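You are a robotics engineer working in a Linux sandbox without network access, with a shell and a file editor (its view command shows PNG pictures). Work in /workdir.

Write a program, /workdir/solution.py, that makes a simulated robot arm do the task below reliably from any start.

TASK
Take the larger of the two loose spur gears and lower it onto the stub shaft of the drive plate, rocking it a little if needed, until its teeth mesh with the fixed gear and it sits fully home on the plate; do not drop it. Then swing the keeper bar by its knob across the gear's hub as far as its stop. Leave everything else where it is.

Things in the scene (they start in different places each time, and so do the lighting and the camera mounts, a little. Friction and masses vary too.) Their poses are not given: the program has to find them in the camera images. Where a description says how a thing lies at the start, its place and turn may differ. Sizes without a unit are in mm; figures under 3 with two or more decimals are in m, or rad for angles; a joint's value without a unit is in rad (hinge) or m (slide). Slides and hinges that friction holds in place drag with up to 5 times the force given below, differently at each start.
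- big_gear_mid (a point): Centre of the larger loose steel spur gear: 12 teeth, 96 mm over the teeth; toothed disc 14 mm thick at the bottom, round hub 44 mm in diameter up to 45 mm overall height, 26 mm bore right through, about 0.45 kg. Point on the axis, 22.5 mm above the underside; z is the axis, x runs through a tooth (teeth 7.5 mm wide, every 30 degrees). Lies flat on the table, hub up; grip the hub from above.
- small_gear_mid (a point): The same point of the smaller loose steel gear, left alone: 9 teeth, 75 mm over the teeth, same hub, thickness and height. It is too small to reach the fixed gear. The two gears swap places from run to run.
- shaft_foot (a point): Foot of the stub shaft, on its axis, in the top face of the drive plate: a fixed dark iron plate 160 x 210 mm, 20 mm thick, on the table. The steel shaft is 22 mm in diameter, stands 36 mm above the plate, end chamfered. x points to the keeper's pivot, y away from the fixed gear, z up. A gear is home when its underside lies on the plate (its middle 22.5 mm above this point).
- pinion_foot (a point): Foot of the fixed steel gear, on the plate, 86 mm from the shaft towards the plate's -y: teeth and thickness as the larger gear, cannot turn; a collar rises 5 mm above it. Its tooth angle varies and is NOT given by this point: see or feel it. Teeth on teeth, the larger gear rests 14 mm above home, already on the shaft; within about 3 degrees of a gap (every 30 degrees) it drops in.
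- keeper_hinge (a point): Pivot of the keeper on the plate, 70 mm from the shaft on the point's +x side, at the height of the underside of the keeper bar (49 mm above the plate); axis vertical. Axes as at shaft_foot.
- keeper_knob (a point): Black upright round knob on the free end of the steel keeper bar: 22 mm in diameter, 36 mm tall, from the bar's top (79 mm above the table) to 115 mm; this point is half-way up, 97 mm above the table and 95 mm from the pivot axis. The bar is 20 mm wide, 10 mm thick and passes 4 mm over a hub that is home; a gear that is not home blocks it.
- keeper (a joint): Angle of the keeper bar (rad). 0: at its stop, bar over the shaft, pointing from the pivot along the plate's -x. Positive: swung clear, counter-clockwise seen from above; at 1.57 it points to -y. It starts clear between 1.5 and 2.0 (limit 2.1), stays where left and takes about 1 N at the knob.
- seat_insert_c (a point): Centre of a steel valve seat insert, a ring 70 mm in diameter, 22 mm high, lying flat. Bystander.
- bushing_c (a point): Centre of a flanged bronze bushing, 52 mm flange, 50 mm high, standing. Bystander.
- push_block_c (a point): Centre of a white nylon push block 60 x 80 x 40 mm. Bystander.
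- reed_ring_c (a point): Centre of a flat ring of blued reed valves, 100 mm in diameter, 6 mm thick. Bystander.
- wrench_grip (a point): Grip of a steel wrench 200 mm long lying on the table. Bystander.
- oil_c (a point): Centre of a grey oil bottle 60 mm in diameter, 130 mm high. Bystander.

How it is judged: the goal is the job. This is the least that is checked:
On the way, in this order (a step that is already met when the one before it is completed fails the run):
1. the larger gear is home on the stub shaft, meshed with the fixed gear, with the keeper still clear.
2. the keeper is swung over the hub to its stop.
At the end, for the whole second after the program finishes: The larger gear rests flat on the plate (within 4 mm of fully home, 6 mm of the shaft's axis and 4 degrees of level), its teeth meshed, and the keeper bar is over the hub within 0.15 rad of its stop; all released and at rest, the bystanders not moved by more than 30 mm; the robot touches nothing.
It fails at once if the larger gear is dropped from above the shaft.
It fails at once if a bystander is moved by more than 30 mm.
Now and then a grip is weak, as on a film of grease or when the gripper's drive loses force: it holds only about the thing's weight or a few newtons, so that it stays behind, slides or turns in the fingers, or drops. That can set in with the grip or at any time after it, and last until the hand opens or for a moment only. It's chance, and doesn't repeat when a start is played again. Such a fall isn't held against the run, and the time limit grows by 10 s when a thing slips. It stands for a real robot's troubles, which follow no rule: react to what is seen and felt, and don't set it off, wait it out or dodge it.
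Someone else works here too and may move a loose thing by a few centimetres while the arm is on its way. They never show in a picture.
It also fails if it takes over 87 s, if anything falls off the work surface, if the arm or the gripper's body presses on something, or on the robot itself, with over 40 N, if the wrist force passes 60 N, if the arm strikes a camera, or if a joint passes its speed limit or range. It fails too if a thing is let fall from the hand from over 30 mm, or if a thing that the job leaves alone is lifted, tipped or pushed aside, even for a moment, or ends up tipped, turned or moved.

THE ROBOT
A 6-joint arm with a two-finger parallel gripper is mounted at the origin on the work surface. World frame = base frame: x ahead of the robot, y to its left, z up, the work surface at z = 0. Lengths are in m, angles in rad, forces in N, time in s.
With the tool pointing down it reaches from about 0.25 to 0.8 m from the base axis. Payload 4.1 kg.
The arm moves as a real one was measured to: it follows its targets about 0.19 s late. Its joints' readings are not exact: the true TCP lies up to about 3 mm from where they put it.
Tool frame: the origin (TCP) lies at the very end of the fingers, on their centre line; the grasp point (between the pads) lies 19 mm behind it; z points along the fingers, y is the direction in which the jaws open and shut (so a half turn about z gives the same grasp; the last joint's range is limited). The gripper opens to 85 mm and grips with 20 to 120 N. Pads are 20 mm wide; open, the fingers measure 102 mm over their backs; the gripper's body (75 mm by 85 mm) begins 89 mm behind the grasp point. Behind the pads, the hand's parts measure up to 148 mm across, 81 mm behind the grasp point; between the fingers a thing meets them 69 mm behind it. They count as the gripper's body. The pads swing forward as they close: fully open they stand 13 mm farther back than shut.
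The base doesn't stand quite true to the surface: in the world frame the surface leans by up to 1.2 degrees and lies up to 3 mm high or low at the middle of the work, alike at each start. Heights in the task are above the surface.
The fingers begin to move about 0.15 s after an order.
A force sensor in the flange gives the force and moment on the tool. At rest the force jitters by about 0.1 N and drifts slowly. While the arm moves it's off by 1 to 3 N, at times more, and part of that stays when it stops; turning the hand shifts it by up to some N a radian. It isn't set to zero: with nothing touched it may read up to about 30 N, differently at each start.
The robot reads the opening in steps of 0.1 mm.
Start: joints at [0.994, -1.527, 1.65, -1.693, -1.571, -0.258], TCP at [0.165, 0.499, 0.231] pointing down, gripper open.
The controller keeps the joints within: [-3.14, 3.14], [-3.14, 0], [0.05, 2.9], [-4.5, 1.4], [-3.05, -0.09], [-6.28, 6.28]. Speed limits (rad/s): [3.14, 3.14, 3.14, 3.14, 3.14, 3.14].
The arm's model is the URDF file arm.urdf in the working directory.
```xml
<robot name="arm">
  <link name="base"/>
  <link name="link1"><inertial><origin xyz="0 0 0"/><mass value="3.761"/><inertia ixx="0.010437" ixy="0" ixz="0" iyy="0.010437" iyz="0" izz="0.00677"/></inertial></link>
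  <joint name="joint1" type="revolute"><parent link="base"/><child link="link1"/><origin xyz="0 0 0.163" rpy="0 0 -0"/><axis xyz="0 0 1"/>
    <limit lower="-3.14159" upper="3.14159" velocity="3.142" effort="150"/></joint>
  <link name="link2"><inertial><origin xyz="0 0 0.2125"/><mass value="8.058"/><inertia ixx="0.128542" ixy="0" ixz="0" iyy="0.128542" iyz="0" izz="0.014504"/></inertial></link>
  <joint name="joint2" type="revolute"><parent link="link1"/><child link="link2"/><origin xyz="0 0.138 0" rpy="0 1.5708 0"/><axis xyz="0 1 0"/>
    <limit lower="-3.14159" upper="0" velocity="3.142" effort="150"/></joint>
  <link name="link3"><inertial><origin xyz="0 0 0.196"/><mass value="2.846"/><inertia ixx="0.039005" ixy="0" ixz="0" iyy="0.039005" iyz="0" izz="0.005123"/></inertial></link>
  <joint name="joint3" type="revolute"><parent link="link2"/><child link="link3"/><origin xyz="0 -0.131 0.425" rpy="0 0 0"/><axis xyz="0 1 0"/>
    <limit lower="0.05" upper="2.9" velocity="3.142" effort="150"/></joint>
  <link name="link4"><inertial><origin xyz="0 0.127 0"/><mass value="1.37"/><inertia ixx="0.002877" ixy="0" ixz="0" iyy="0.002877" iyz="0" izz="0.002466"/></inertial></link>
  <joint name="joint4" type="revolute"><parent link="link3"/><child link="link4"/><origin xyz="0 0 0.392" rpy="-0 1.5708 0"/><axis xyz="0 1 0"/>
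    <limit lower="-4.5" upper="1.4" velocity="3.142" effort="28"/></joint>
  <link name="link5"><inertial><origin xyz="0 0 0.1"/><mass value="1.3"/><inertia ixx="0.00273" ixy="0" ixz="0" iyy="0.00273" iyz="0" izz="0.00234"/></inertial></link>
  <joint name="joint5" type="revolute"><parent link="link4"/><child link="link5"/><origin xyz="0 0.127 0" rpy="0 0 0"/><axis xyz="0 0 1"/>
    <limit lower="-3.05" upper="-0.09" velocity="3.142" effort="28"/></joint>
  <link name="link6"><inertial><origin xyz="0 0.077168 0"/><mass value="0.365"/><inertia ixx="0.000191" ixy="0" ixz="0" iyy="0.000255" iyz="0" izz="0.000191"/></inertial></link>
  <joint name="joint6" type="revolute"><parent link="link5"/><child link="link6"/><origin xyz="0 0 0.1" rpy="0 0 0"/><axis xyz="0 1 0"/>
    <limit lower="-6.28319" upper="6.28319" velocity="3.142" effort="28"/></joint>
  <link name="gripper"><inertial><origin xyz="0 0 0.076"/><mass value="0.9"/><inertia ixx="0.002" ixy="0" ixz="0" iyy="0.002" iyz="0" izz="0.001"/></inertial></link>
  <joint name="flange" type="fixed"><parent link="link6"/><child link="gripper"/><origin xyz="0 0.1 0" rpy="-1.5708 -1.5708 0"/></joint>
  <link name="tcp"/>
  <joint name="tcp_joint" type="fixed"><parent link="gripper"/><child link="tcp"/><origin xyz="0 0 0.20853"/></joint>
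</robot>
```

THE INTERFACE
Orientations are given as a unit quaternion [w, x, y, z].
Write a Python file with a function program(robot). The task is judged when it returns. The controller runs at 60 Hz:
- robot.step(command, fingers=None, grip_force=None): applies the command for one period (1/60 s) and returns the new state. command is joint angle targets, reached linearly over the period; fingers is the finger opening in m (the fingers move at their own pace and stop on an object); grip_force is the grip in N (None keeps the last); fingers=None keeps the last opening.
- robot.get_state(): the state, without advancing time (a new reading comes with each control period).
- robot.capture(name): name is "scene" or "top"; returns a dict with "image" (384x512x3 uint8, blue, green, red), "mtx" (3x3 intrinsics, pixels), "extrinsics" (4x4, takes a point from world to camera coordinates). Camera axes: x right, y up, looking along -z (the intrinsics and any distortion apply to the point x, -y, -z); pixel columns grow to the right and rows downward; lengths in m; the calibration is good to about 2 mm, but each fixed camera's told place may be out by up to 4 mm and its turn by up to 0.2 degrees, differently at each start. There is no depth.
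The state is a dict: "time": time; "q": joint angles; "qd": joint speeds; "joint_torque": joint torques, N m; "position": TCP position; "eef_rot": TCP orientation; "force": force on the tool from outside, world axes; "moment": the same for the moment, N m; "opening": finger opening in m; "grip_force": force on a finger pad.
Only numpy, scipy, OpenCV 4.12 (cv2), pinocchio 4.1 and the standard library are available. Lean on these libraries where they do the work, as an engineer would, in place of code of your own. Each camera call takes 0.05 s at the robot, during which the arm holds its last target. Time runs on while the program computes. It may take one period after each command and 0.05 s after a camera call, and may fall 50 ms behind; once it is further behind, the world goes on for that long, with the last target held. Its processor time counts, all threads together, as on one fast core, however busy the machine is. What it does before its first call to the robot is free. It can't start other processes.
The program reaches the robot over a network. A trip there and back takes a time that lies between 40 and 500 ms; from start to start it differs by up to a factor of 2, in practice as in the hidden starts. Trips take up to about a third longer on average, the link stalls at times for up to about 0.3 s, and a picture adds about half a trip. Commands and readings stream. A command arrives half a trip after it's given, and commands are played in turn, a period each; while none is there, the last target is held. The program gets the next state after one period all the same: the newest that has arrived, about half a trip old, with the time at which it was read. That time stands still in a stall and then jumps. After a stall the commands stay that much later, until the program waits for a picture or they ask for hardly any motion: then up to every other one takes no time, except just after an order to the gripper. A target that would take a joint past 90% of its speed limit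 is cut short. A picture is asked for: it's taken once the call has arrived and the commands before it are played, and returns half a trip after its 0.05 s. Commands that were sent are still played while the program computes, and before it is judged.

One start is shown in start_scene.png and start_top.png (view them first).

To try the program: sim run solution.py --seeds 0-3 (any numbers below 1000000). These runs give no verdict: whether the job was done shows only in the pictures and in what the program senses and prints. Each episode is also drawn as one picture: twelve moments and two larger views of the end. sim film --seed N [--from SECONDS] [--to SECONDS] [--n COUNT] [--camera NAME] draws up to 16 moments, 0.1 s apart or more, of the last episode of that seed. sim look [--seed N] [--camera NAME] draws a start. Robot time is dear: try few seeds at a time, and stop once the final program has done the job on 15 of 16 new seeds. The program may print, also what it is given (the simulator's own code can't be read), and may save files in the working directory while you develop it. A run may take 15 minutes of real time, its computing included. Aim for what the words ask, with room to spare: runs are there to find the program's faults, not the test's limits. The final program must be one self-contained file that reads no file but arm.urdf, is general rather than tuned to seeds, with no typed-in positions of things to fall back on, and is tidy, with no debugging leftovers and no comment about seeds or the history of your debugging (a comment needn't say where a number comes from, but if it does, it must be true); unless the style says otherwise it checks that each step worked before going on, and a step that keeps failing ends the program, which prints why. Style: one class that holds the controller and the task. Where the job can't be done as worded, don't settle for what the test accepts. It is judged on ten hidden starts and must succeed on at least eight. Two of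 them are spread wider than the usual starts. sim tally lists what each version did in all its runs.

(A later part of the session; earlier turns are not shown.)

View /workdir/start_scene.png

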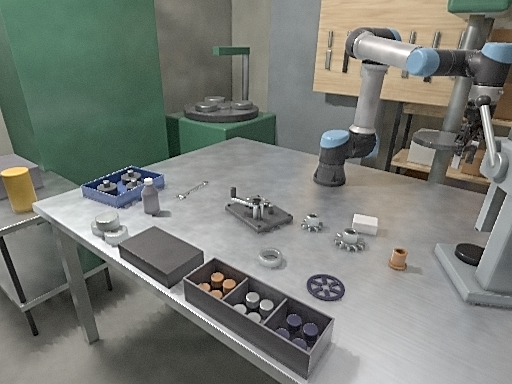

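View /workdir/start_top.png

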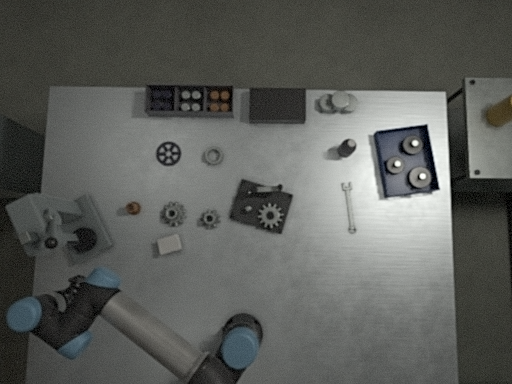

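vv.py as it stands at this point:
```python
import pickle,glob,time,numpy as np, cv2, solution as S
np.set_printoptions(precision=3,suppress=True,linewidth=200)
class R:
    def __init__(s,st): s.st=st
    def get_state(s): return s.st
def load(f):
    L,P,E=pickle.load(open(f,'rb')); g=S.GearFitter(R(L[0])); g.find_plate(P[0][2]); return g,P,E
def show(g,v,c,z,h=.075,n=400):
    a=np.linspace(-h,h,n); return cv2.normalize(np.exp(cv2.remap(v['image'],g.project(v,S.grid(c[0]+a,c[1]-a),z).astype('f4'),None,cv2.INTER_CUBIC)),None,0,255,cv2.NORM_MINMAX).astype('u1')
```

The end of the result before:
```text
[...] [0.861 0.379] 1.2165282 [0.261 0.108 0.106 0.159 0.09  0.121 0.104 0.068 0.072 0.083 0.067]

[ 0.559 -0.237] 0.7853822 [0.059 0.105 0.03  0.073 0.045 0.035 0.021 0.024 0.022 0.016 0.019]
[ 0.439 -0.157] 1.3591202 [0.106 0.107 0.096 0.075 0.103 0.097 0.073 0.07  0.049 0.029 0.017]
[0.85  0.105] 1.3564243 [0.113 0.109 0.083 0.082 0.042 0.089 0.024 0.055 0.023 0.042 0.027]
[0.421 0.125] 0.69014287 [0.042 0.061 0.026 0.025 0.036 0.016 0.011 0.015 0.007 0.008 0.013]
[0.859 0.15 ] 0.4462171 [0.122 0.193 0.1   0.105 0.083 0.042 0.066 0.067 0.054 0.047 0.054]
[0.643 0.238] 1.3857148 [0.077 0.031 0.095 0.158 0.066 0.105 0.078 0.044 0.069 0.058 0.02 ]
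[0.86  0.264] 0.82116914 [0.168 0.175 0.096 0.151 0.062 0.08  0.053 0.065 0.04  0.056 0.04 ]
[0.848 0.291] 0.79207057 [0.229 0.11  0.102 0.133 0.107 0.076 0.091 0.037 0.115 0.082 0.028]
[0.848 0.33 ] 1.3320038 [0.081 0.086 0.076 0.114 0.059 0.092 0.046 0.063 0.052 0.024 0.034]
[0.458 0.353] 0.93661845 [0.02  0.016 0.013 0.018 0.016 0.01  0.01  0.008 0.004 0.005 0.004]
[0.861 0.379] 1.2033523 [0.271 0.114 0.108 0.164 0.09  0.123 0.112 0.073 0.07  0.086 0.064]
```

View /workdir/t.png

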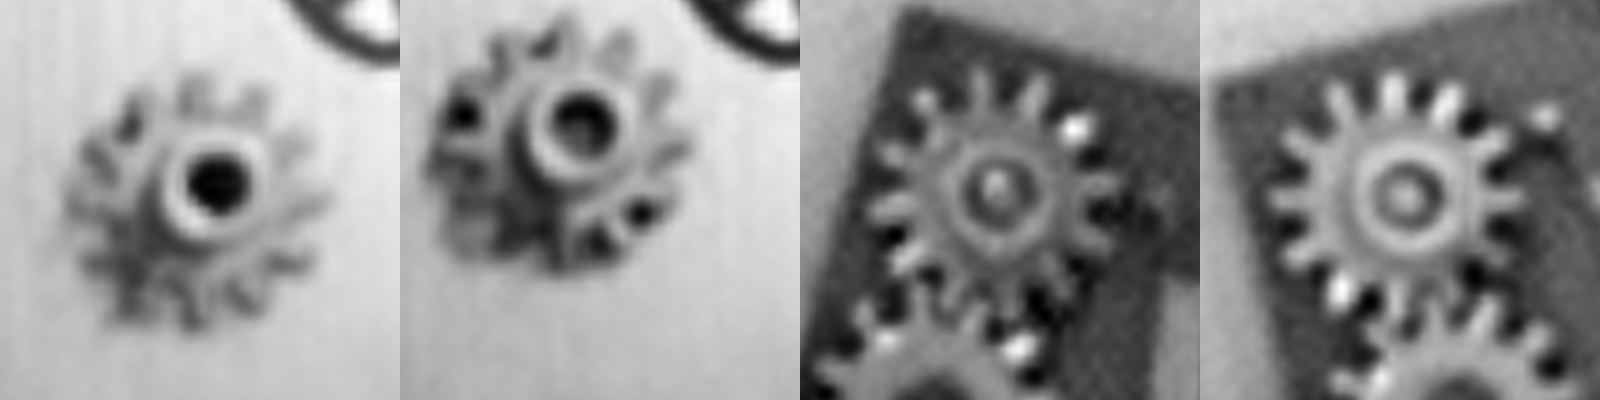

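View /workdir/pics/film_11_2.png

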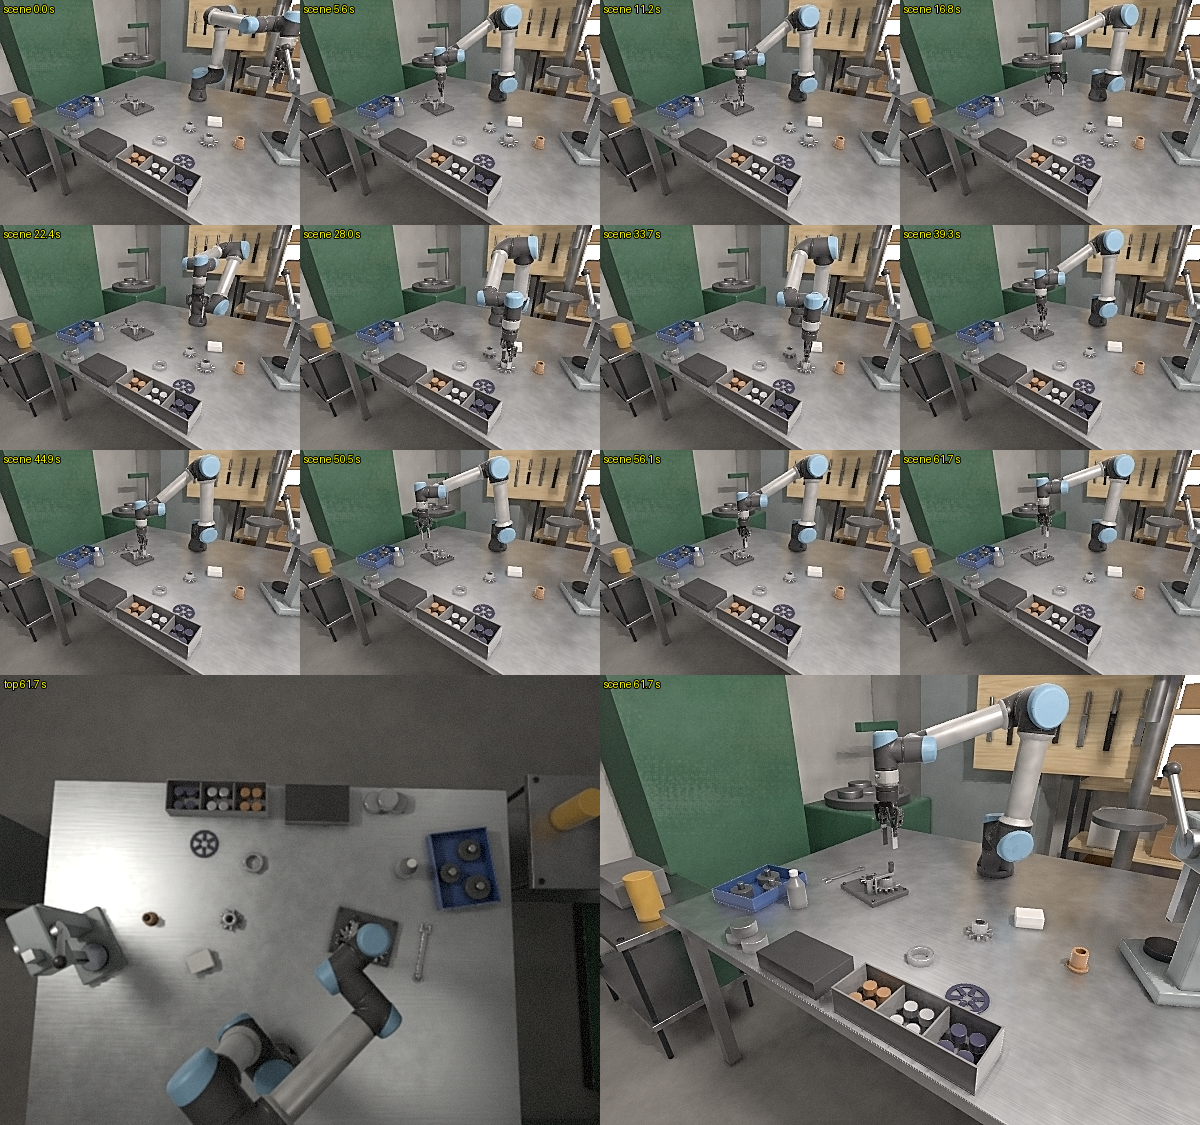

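```bash
cd /workdir; mkdir -p looks; time (for i in $(seq 100 147); do p=$(sim look --seed $i --camera top | awk '{print $2}'); mv $p looks/t$i.png; done); ls looks | wc -l
cat > cl.py <<'E'
from vv import *
def views():
    out=[]
    for f in sorted(glob.glob('data/r_*.pkl')):
        g,P,E=load(f); T=[p[2] for p in P if p[0]=='top' and p[1]<30][1:3]
        out+=[(f,g,v) for v in T]
    for f in sorted(glob.glob('looks/t*.png')):
        im=cv2.imread(f); out.append((f,g,dict(T[0],image=np.log(cv2.cvtColor(im.astype('f4'),6)+5))))
    return out
E
python3 - <<'E'
from cl import *
from scipy.ndimage import gaussian_filter1d as gf
tiles=[]
for f,g,v in views():
    C=[]
    def tr(v,c,z):
        th=np.arange(144)*np.pi/72; r=np.arange(.033,.062,.002)
        s=g.sample(v,c+r[:,None,None]*S.unit(th),z); s=s-gf(s,6,axis=1,mode='wrap')
        d=gf(s*np.exp(12j*th),9,axis=1,mode='wrap')
        a=np.linalg.norm(d[3:8],axis=0); b=np.linalg.norm(d[10:15],axis=0)
        sc=np.median(a)/(np.median(b)+.01)
        p1=np.angle(d[:3].sum())/12; u=d[1:8]**2/abs(d[1:8]); p2=np.angle(u.sum())/24
        p3=np.angle((d[0:3].sum()-d[6:9].sum()))/12
        C.append((sc,abs(u.sum())/abs(u).sum(),*c,*np.degrees([p2,S.wrap(p1-p2,S.PITCH),S.wrap(p3-p2,S.PITCH)]))); return 10,p1
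    g.teeth_round=tr
    try: g.find_plate(v) if 'looks' in f else 0; g.find_keeper(v) if 'looks' in f else 0
    except RuntimeError as e: print(e)
    g.find_gear(v); C.sort(reverse=True); print(f[5:],np.array(C[0]),np.array(C[1][:4]),g.plate,g.keeper and round(g.keeper,2))
    t=cv2.cvtColor(show(g,v,C[0][2:4],.014,.07,230),8)
    for k in range(12):
        cv2.circle(t,tuple((115+S.unit(-np.radians(C[0][4]+C[0][6]+30*k))*88).astype(int)),2,(0,0,255),-1)
    cv2.putText(t,f[5:],(2,12),0,.4,(0,255,255)); tiles.append(t)
while len(tiles)%9: tiles.append(tiles[0]*0)
cv2.imwrite('t.png',np.vstack([np.hstack(tiles[i:i+9]) for i in range(0,len(tiles),9)]))
E
```

View /workdir/t.png

```text
48
r_41440_2014.pkl [ 5.997  0.565  0.43   0.213 -0.808 -0.274 -0.655] [1.511 0.308 0.534 0.318] [ 0.574 -0.019  0.264] None
r_41440_3086.pkl [ 5.997  0.565  0.43   0.213 -0.808 -0.274 -0.655] [1.511 0.308 0.534 0.318] [ 0.574 -0.019  0.264] None
r_51359_1206.pkl [ 5.877  0.059  0.654  0.215 -1.739  3.108  2.111] [ 1.248  0.251  0.559 -0.237] [ 0.453 -0.144  0.06 ] None
r_51359_1206.pkl [ 5.719  0.529  0.643  0.238  0.833  0.621 -0.008] [1.369 0.485 0.86  0.264] [ 0.453 -0.144  0.06 ] None
r_62720_2130.pkl [5.691 0.155 0.436 0.394 2.261 1.775 1.482] [1.626 0.18  0.862 0.265] [ 0.474 -0.034 -0.286] None
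r_62720_3195.pkl [5.691 0.155 0.436 0.394 2.261 1.775 1.482] [1.626 0.18  0.862 0.265] [ 0.474 -0.034 -0.286] None
r_74194_3486.pkl [ 7.115  0.321  0.534  0.3   -4.557  0.952  0.639] [1.718 0.483 0.864 0.153] [ 0.414 -0.234 -0.241] None
r_74194_3486.pkl [ 6.928  0.445  0.55   0.291 -4.509  0.595  0.705] [1.744 0.501 0.864 0.152] [ 0.414 -0.234 -0.241] None
/t100.png [ 2.799  0.751  0.462  0.183 -5.698  0.289  0.333] [0.832 0.497 0.185 0.603] [ 0.471 -0.076 -0.24 ] 1.8
/t101.png [ 5.469  0.801  0.584  0.116 -5.875 -0.008  0.044] [1.302 0.314 0.53  0.339] [ 0.454 -0.116  0.062] 1.98
/t102.png [  4.374   0.569   0.513   0.34   -0.944 -14.409 -14.969] [1.659 0.239 0.151 0.595] [ 0.459 -0.059 -0.082] 2.0
/t103.png [ 4.292  0.782  0.598  0.177  1.28  14.744 14.723] [1.033 0.317 0.56  0.316] [ 0.487 -0.23   0.251] 1.82
/t104.png [  3.568   0.646   0.548   0.253  -3.498 -14.801 -14.614] [1.799 0.081 0.535 0.13 ] [ 0.553 -0.175 -0.209] 1.76
/t105.png [ 5.285  0.193  0.512  0.186 -0.372 14.411 13.654] [ 1.406  0.207  0.712 -0.485] [ 0.576 -0.067  0.008] 1.82
/t106.png [ 4.346  0.361  0.609  0.157 -3.867 -0.956 -0.974] [1.022 0.359 0.461 0.159] [ 0.549 -0.131  0.02 ] 1.66
/t107.png [ 3.744  0.491  0.487  0.353 -6.689  1.388  1.061] [ 1.407  0.698  0.497 -0.114] [ 0.476 -0.115  0.171] 1.54
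/t108.png [ 5.139  0.375  0.572  0.217  3.425 14.977 13.265] [1.725 0.055 0.491 0.313] [ 0.607 -0.074 -0.099] 1.74
/t109.png [ 2.439  0.582  0.659  0.235 -0.425  0.69  -0.132] [1.26  0.101 0.506 0.199] [ 0.602  0.015 -0.102] 1.72
/t110.png [ 3.342  0.52   0.49   0.021  2.67  14.222 13.127] [1.256 0.383 0.848 0.244] [ 0.636 -0.064  0.026] 1.56
/t111.png [ 3.133  0.77   0.478  0.217  2.615 -0.164 -0.129] [1.352 0.221 0.417 0.112] [ 0.567 -0.172  0.136] 1.6
/t112.png [ 4.857  0.367  0.646  0.333  3.218 -0.89  -1.534] [ 1.677  0.427  0.544 -0.175] [ 0.487 -0.057 -0.284] 1.68
/t113.png [ 3.676  0.576  0.492  0.12  -1.16   0.493  0.333] [1.321 0.068 0.547 0.255] [ 0.437 -0.18   0.083] 1.48
/t114.png [ 9.457  0.639  0.544  0.25   5.541 -0.557 -0.406] [1.586 0.304 0.486 0.065] [ 0.534 -0.205  0.113] 1.96
/t115.png [ 2.509  0.327  0.425  0.131  5.038 13.351 13.167] [ 1.106  0.105  0.59  -0.076] [ 0.61  -0.074  0.226] 1.64
/t116.png [  2.939   0.483   0.58    0.101  -3.705 -14.739  14.821] [1.413 0.092 0.549 0.263] [ 0.559 -0.066  0.317] 1.66
/t117.png [ 6.126  0.67   0.416  0.17  -0.319 14.621 14.322] [1.479 0.353 0.877 0.208] [ 0.52  -0.152 -0.059] 1.62
/t118.png [  5.647   0.715   0.623   0.034   7.221 -14.791 -14.818] [0.965 0.472 0.527 0.241] [ 0.498 -0.118 -0.127] 1.7
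/t119.png [ 3.988  0.696  0.639  0.183 -4.841 14.795 14.403] [1.334 0.131 0.529 0.108] [ 0.475 -0.112 -0.186] 1.72
/t120.png [ 3.806  0.726  0.651  0.212 -4.798  0.005 -0.216] [1.262 0.132 0.154 0.588] [ 0.529 -0.209  0.123] 1.96
/t121.png [ 4.894  0.054  0.442  0.374 -5.898 -6.958 -7.343] [1.157 0.481 0.144 0.591] [ 0.448 -0.18   0.08 ] 1.64
/t122.png [  4.233   0.174   0.426   0.155  -3.287 -14.677  14.418] [1.08  0.148 0.551 0.331] [ 0.617 -0.084 -0.133] 1.98
/t123.png [ 5.73   0.33   0.494  0.039  6.469 13.746 13.272] [1.066 0.473 0.862 0.386] [ 0.424 -0.181 -0.161] 1.88
/t124.png [ 3.325  0.14   0.566 -0.019 -5.137  0.212 -0.59 ] [1.644 0.591 0.18  0.595] [ 0.517 -0.213  0.179] 1.7
/t125.png [ 5.256  0.627  0.691  0.197  3.031 14.538 14.344] [1.711 0.643 0.872 0.264] [ 0.519 -0.191 -0.147] 1.64
/t126.png [  4.629   0.38    0.593   0.238   0.907 -14.701  14.729] [1.225 0.27  0.425 0.095] [ 0.549 -0.103  0.319] 1.74
/t127.png [ 5.151  0.824  0.454  0.096 -3.587  0.201  0.34 ] [1.23  0.112 0.525 0.312] [ 0.477 -0.11   0.257] 1.68
/t128.png [3.612 0.417 0.517 0.264 6.412 1.805 1.427] [1.505 0.212 0.214 0.598] [ 0.591 -0.058 -0.036] 1.68
/t129.png [ 5.099  0.726  0.494  0.104 -1.458  0.086  0.274] [ 1.413  0.096  0.435 -0.256] [ 0.423 -0.221  0.283] 1.88
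/t130.png [ 5.726  0.539  0.483  0.349 -2.458  0.265  0.269] [1.396 0.427 0.869 0.36 ] [ 0.42  -0.167 -0.052] 1.84
/t131.png [3.572 0.565 0.493 0.198 3.763 1.279 2.444] [0.954 0.173 0.571 0.117] [ 0.446 -0.101 -0.198] 1.76
/t132.png [  6.709   0.243   0.624   0.19   -3.688 -10.544 -11.999] [1.514 0.321 0.872 0.291] [ 0.452 -0.187  0.269] 2.02
/t133.png [ 5.585  0.724  0.46   0.166 -1.629 14.998 14.765] [0.96  0.325 0.52  0.066] [ 0.547 -0.141  0.075] 1.78
/t134.png [ 3.787  0.622  0.595  0.313 -6.526  1.065  0.44 ] [1.295 0.135 0.492 0.157] [ 0.457 -0.164  0.192] 1.6
/t135.png [  3.443   0.406   0.451   0.011   7.309 -14.995 -14.819] [1.473 0.098 0.542 0.226] [ 0.542 -0.151  0.318] 1.96
/t136.png [ 3.261  0.157  0.537  0.37  -5.758 13.281 13.491] [1.503 0.168 0.167 0.593] [ 0.535 -0.148 -0.052] 1.54
/t137.png [ 5.048  0.231  0.504  0.017  2.598 11.265 10.533] [1.13  0.295 0.547 0.215] [ 0.525 -0.134  0.118] 1.56
/t138.png [ 3.778  0.259  0.497  0.041 -2.839 11.75  10.582] [1.039 0.424 0.578 0.32 ] [ 0.5   -0.105  0.309] 1.54
/t139.png [ 3.523  0.094  0.553  0.384 -0.535 -2.433 -6.78 ] [1.453 0.264 0.492 0.07 ] [ 0.517 -0.16  -0.264] 1.92
/t140.png [ 3.723  0.148  0.447  0.415 -2.344 -1.002 -1.66 ] [1.681 0.249 0.519 0.124] [ 0.501 -0.07  -0.147] 1.6
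/t141.png [ 6.29   0.848  0.596  0.203 -3.106 -0.315 -0.503] [1.652 0.67  0.857 0.241] [ 0.573 -0.108 -0.178] 1.72
/t142.png [ 5.956  0.626  0.503  0.232 -4.097 -0.378 -0.821] [1.666 0.716 0.876 0.381] [ 0.514 -0.146  0.298] 1.66
/t143.png [ 3.816  0.535  0.634  0.246  2.84  -0.426 -0.457] [1.336 0.21  0.452 0.081] [ 0.498 -0.165  0.127] 1.72
/t144.png [ 3.098  0.273  0.402  0.098  5.848 -0.808 -0.62 ] [1.293 0.146 0.523 0.289] [ 0.533 -0.104 -0.211] 1.7
/t145.png [ 4.739  0.677  0.66   0.147  2.245 -0.064 -0.544] [1.187 0.658 0.865 0.227] [ 0.406 -0.235 -0.144] 1.66
/t146.png [ 3.751  0.397  0.479  0.058 -7.45  14.407 13.866] [1.236 0.414 0.54  0.289] [ 0.56  -0.108 -0.08 ] 1.6
/t147.png [  4.173   0.629   0.487   0.305   6.743 -14.743  14.64 ] [ 1.705  0.568  0.637 -0.308] [ 0.544 -0.213  0.063] 1.66

real	1m32.606s
user	0m1.308s
sys	0m0.375s
```

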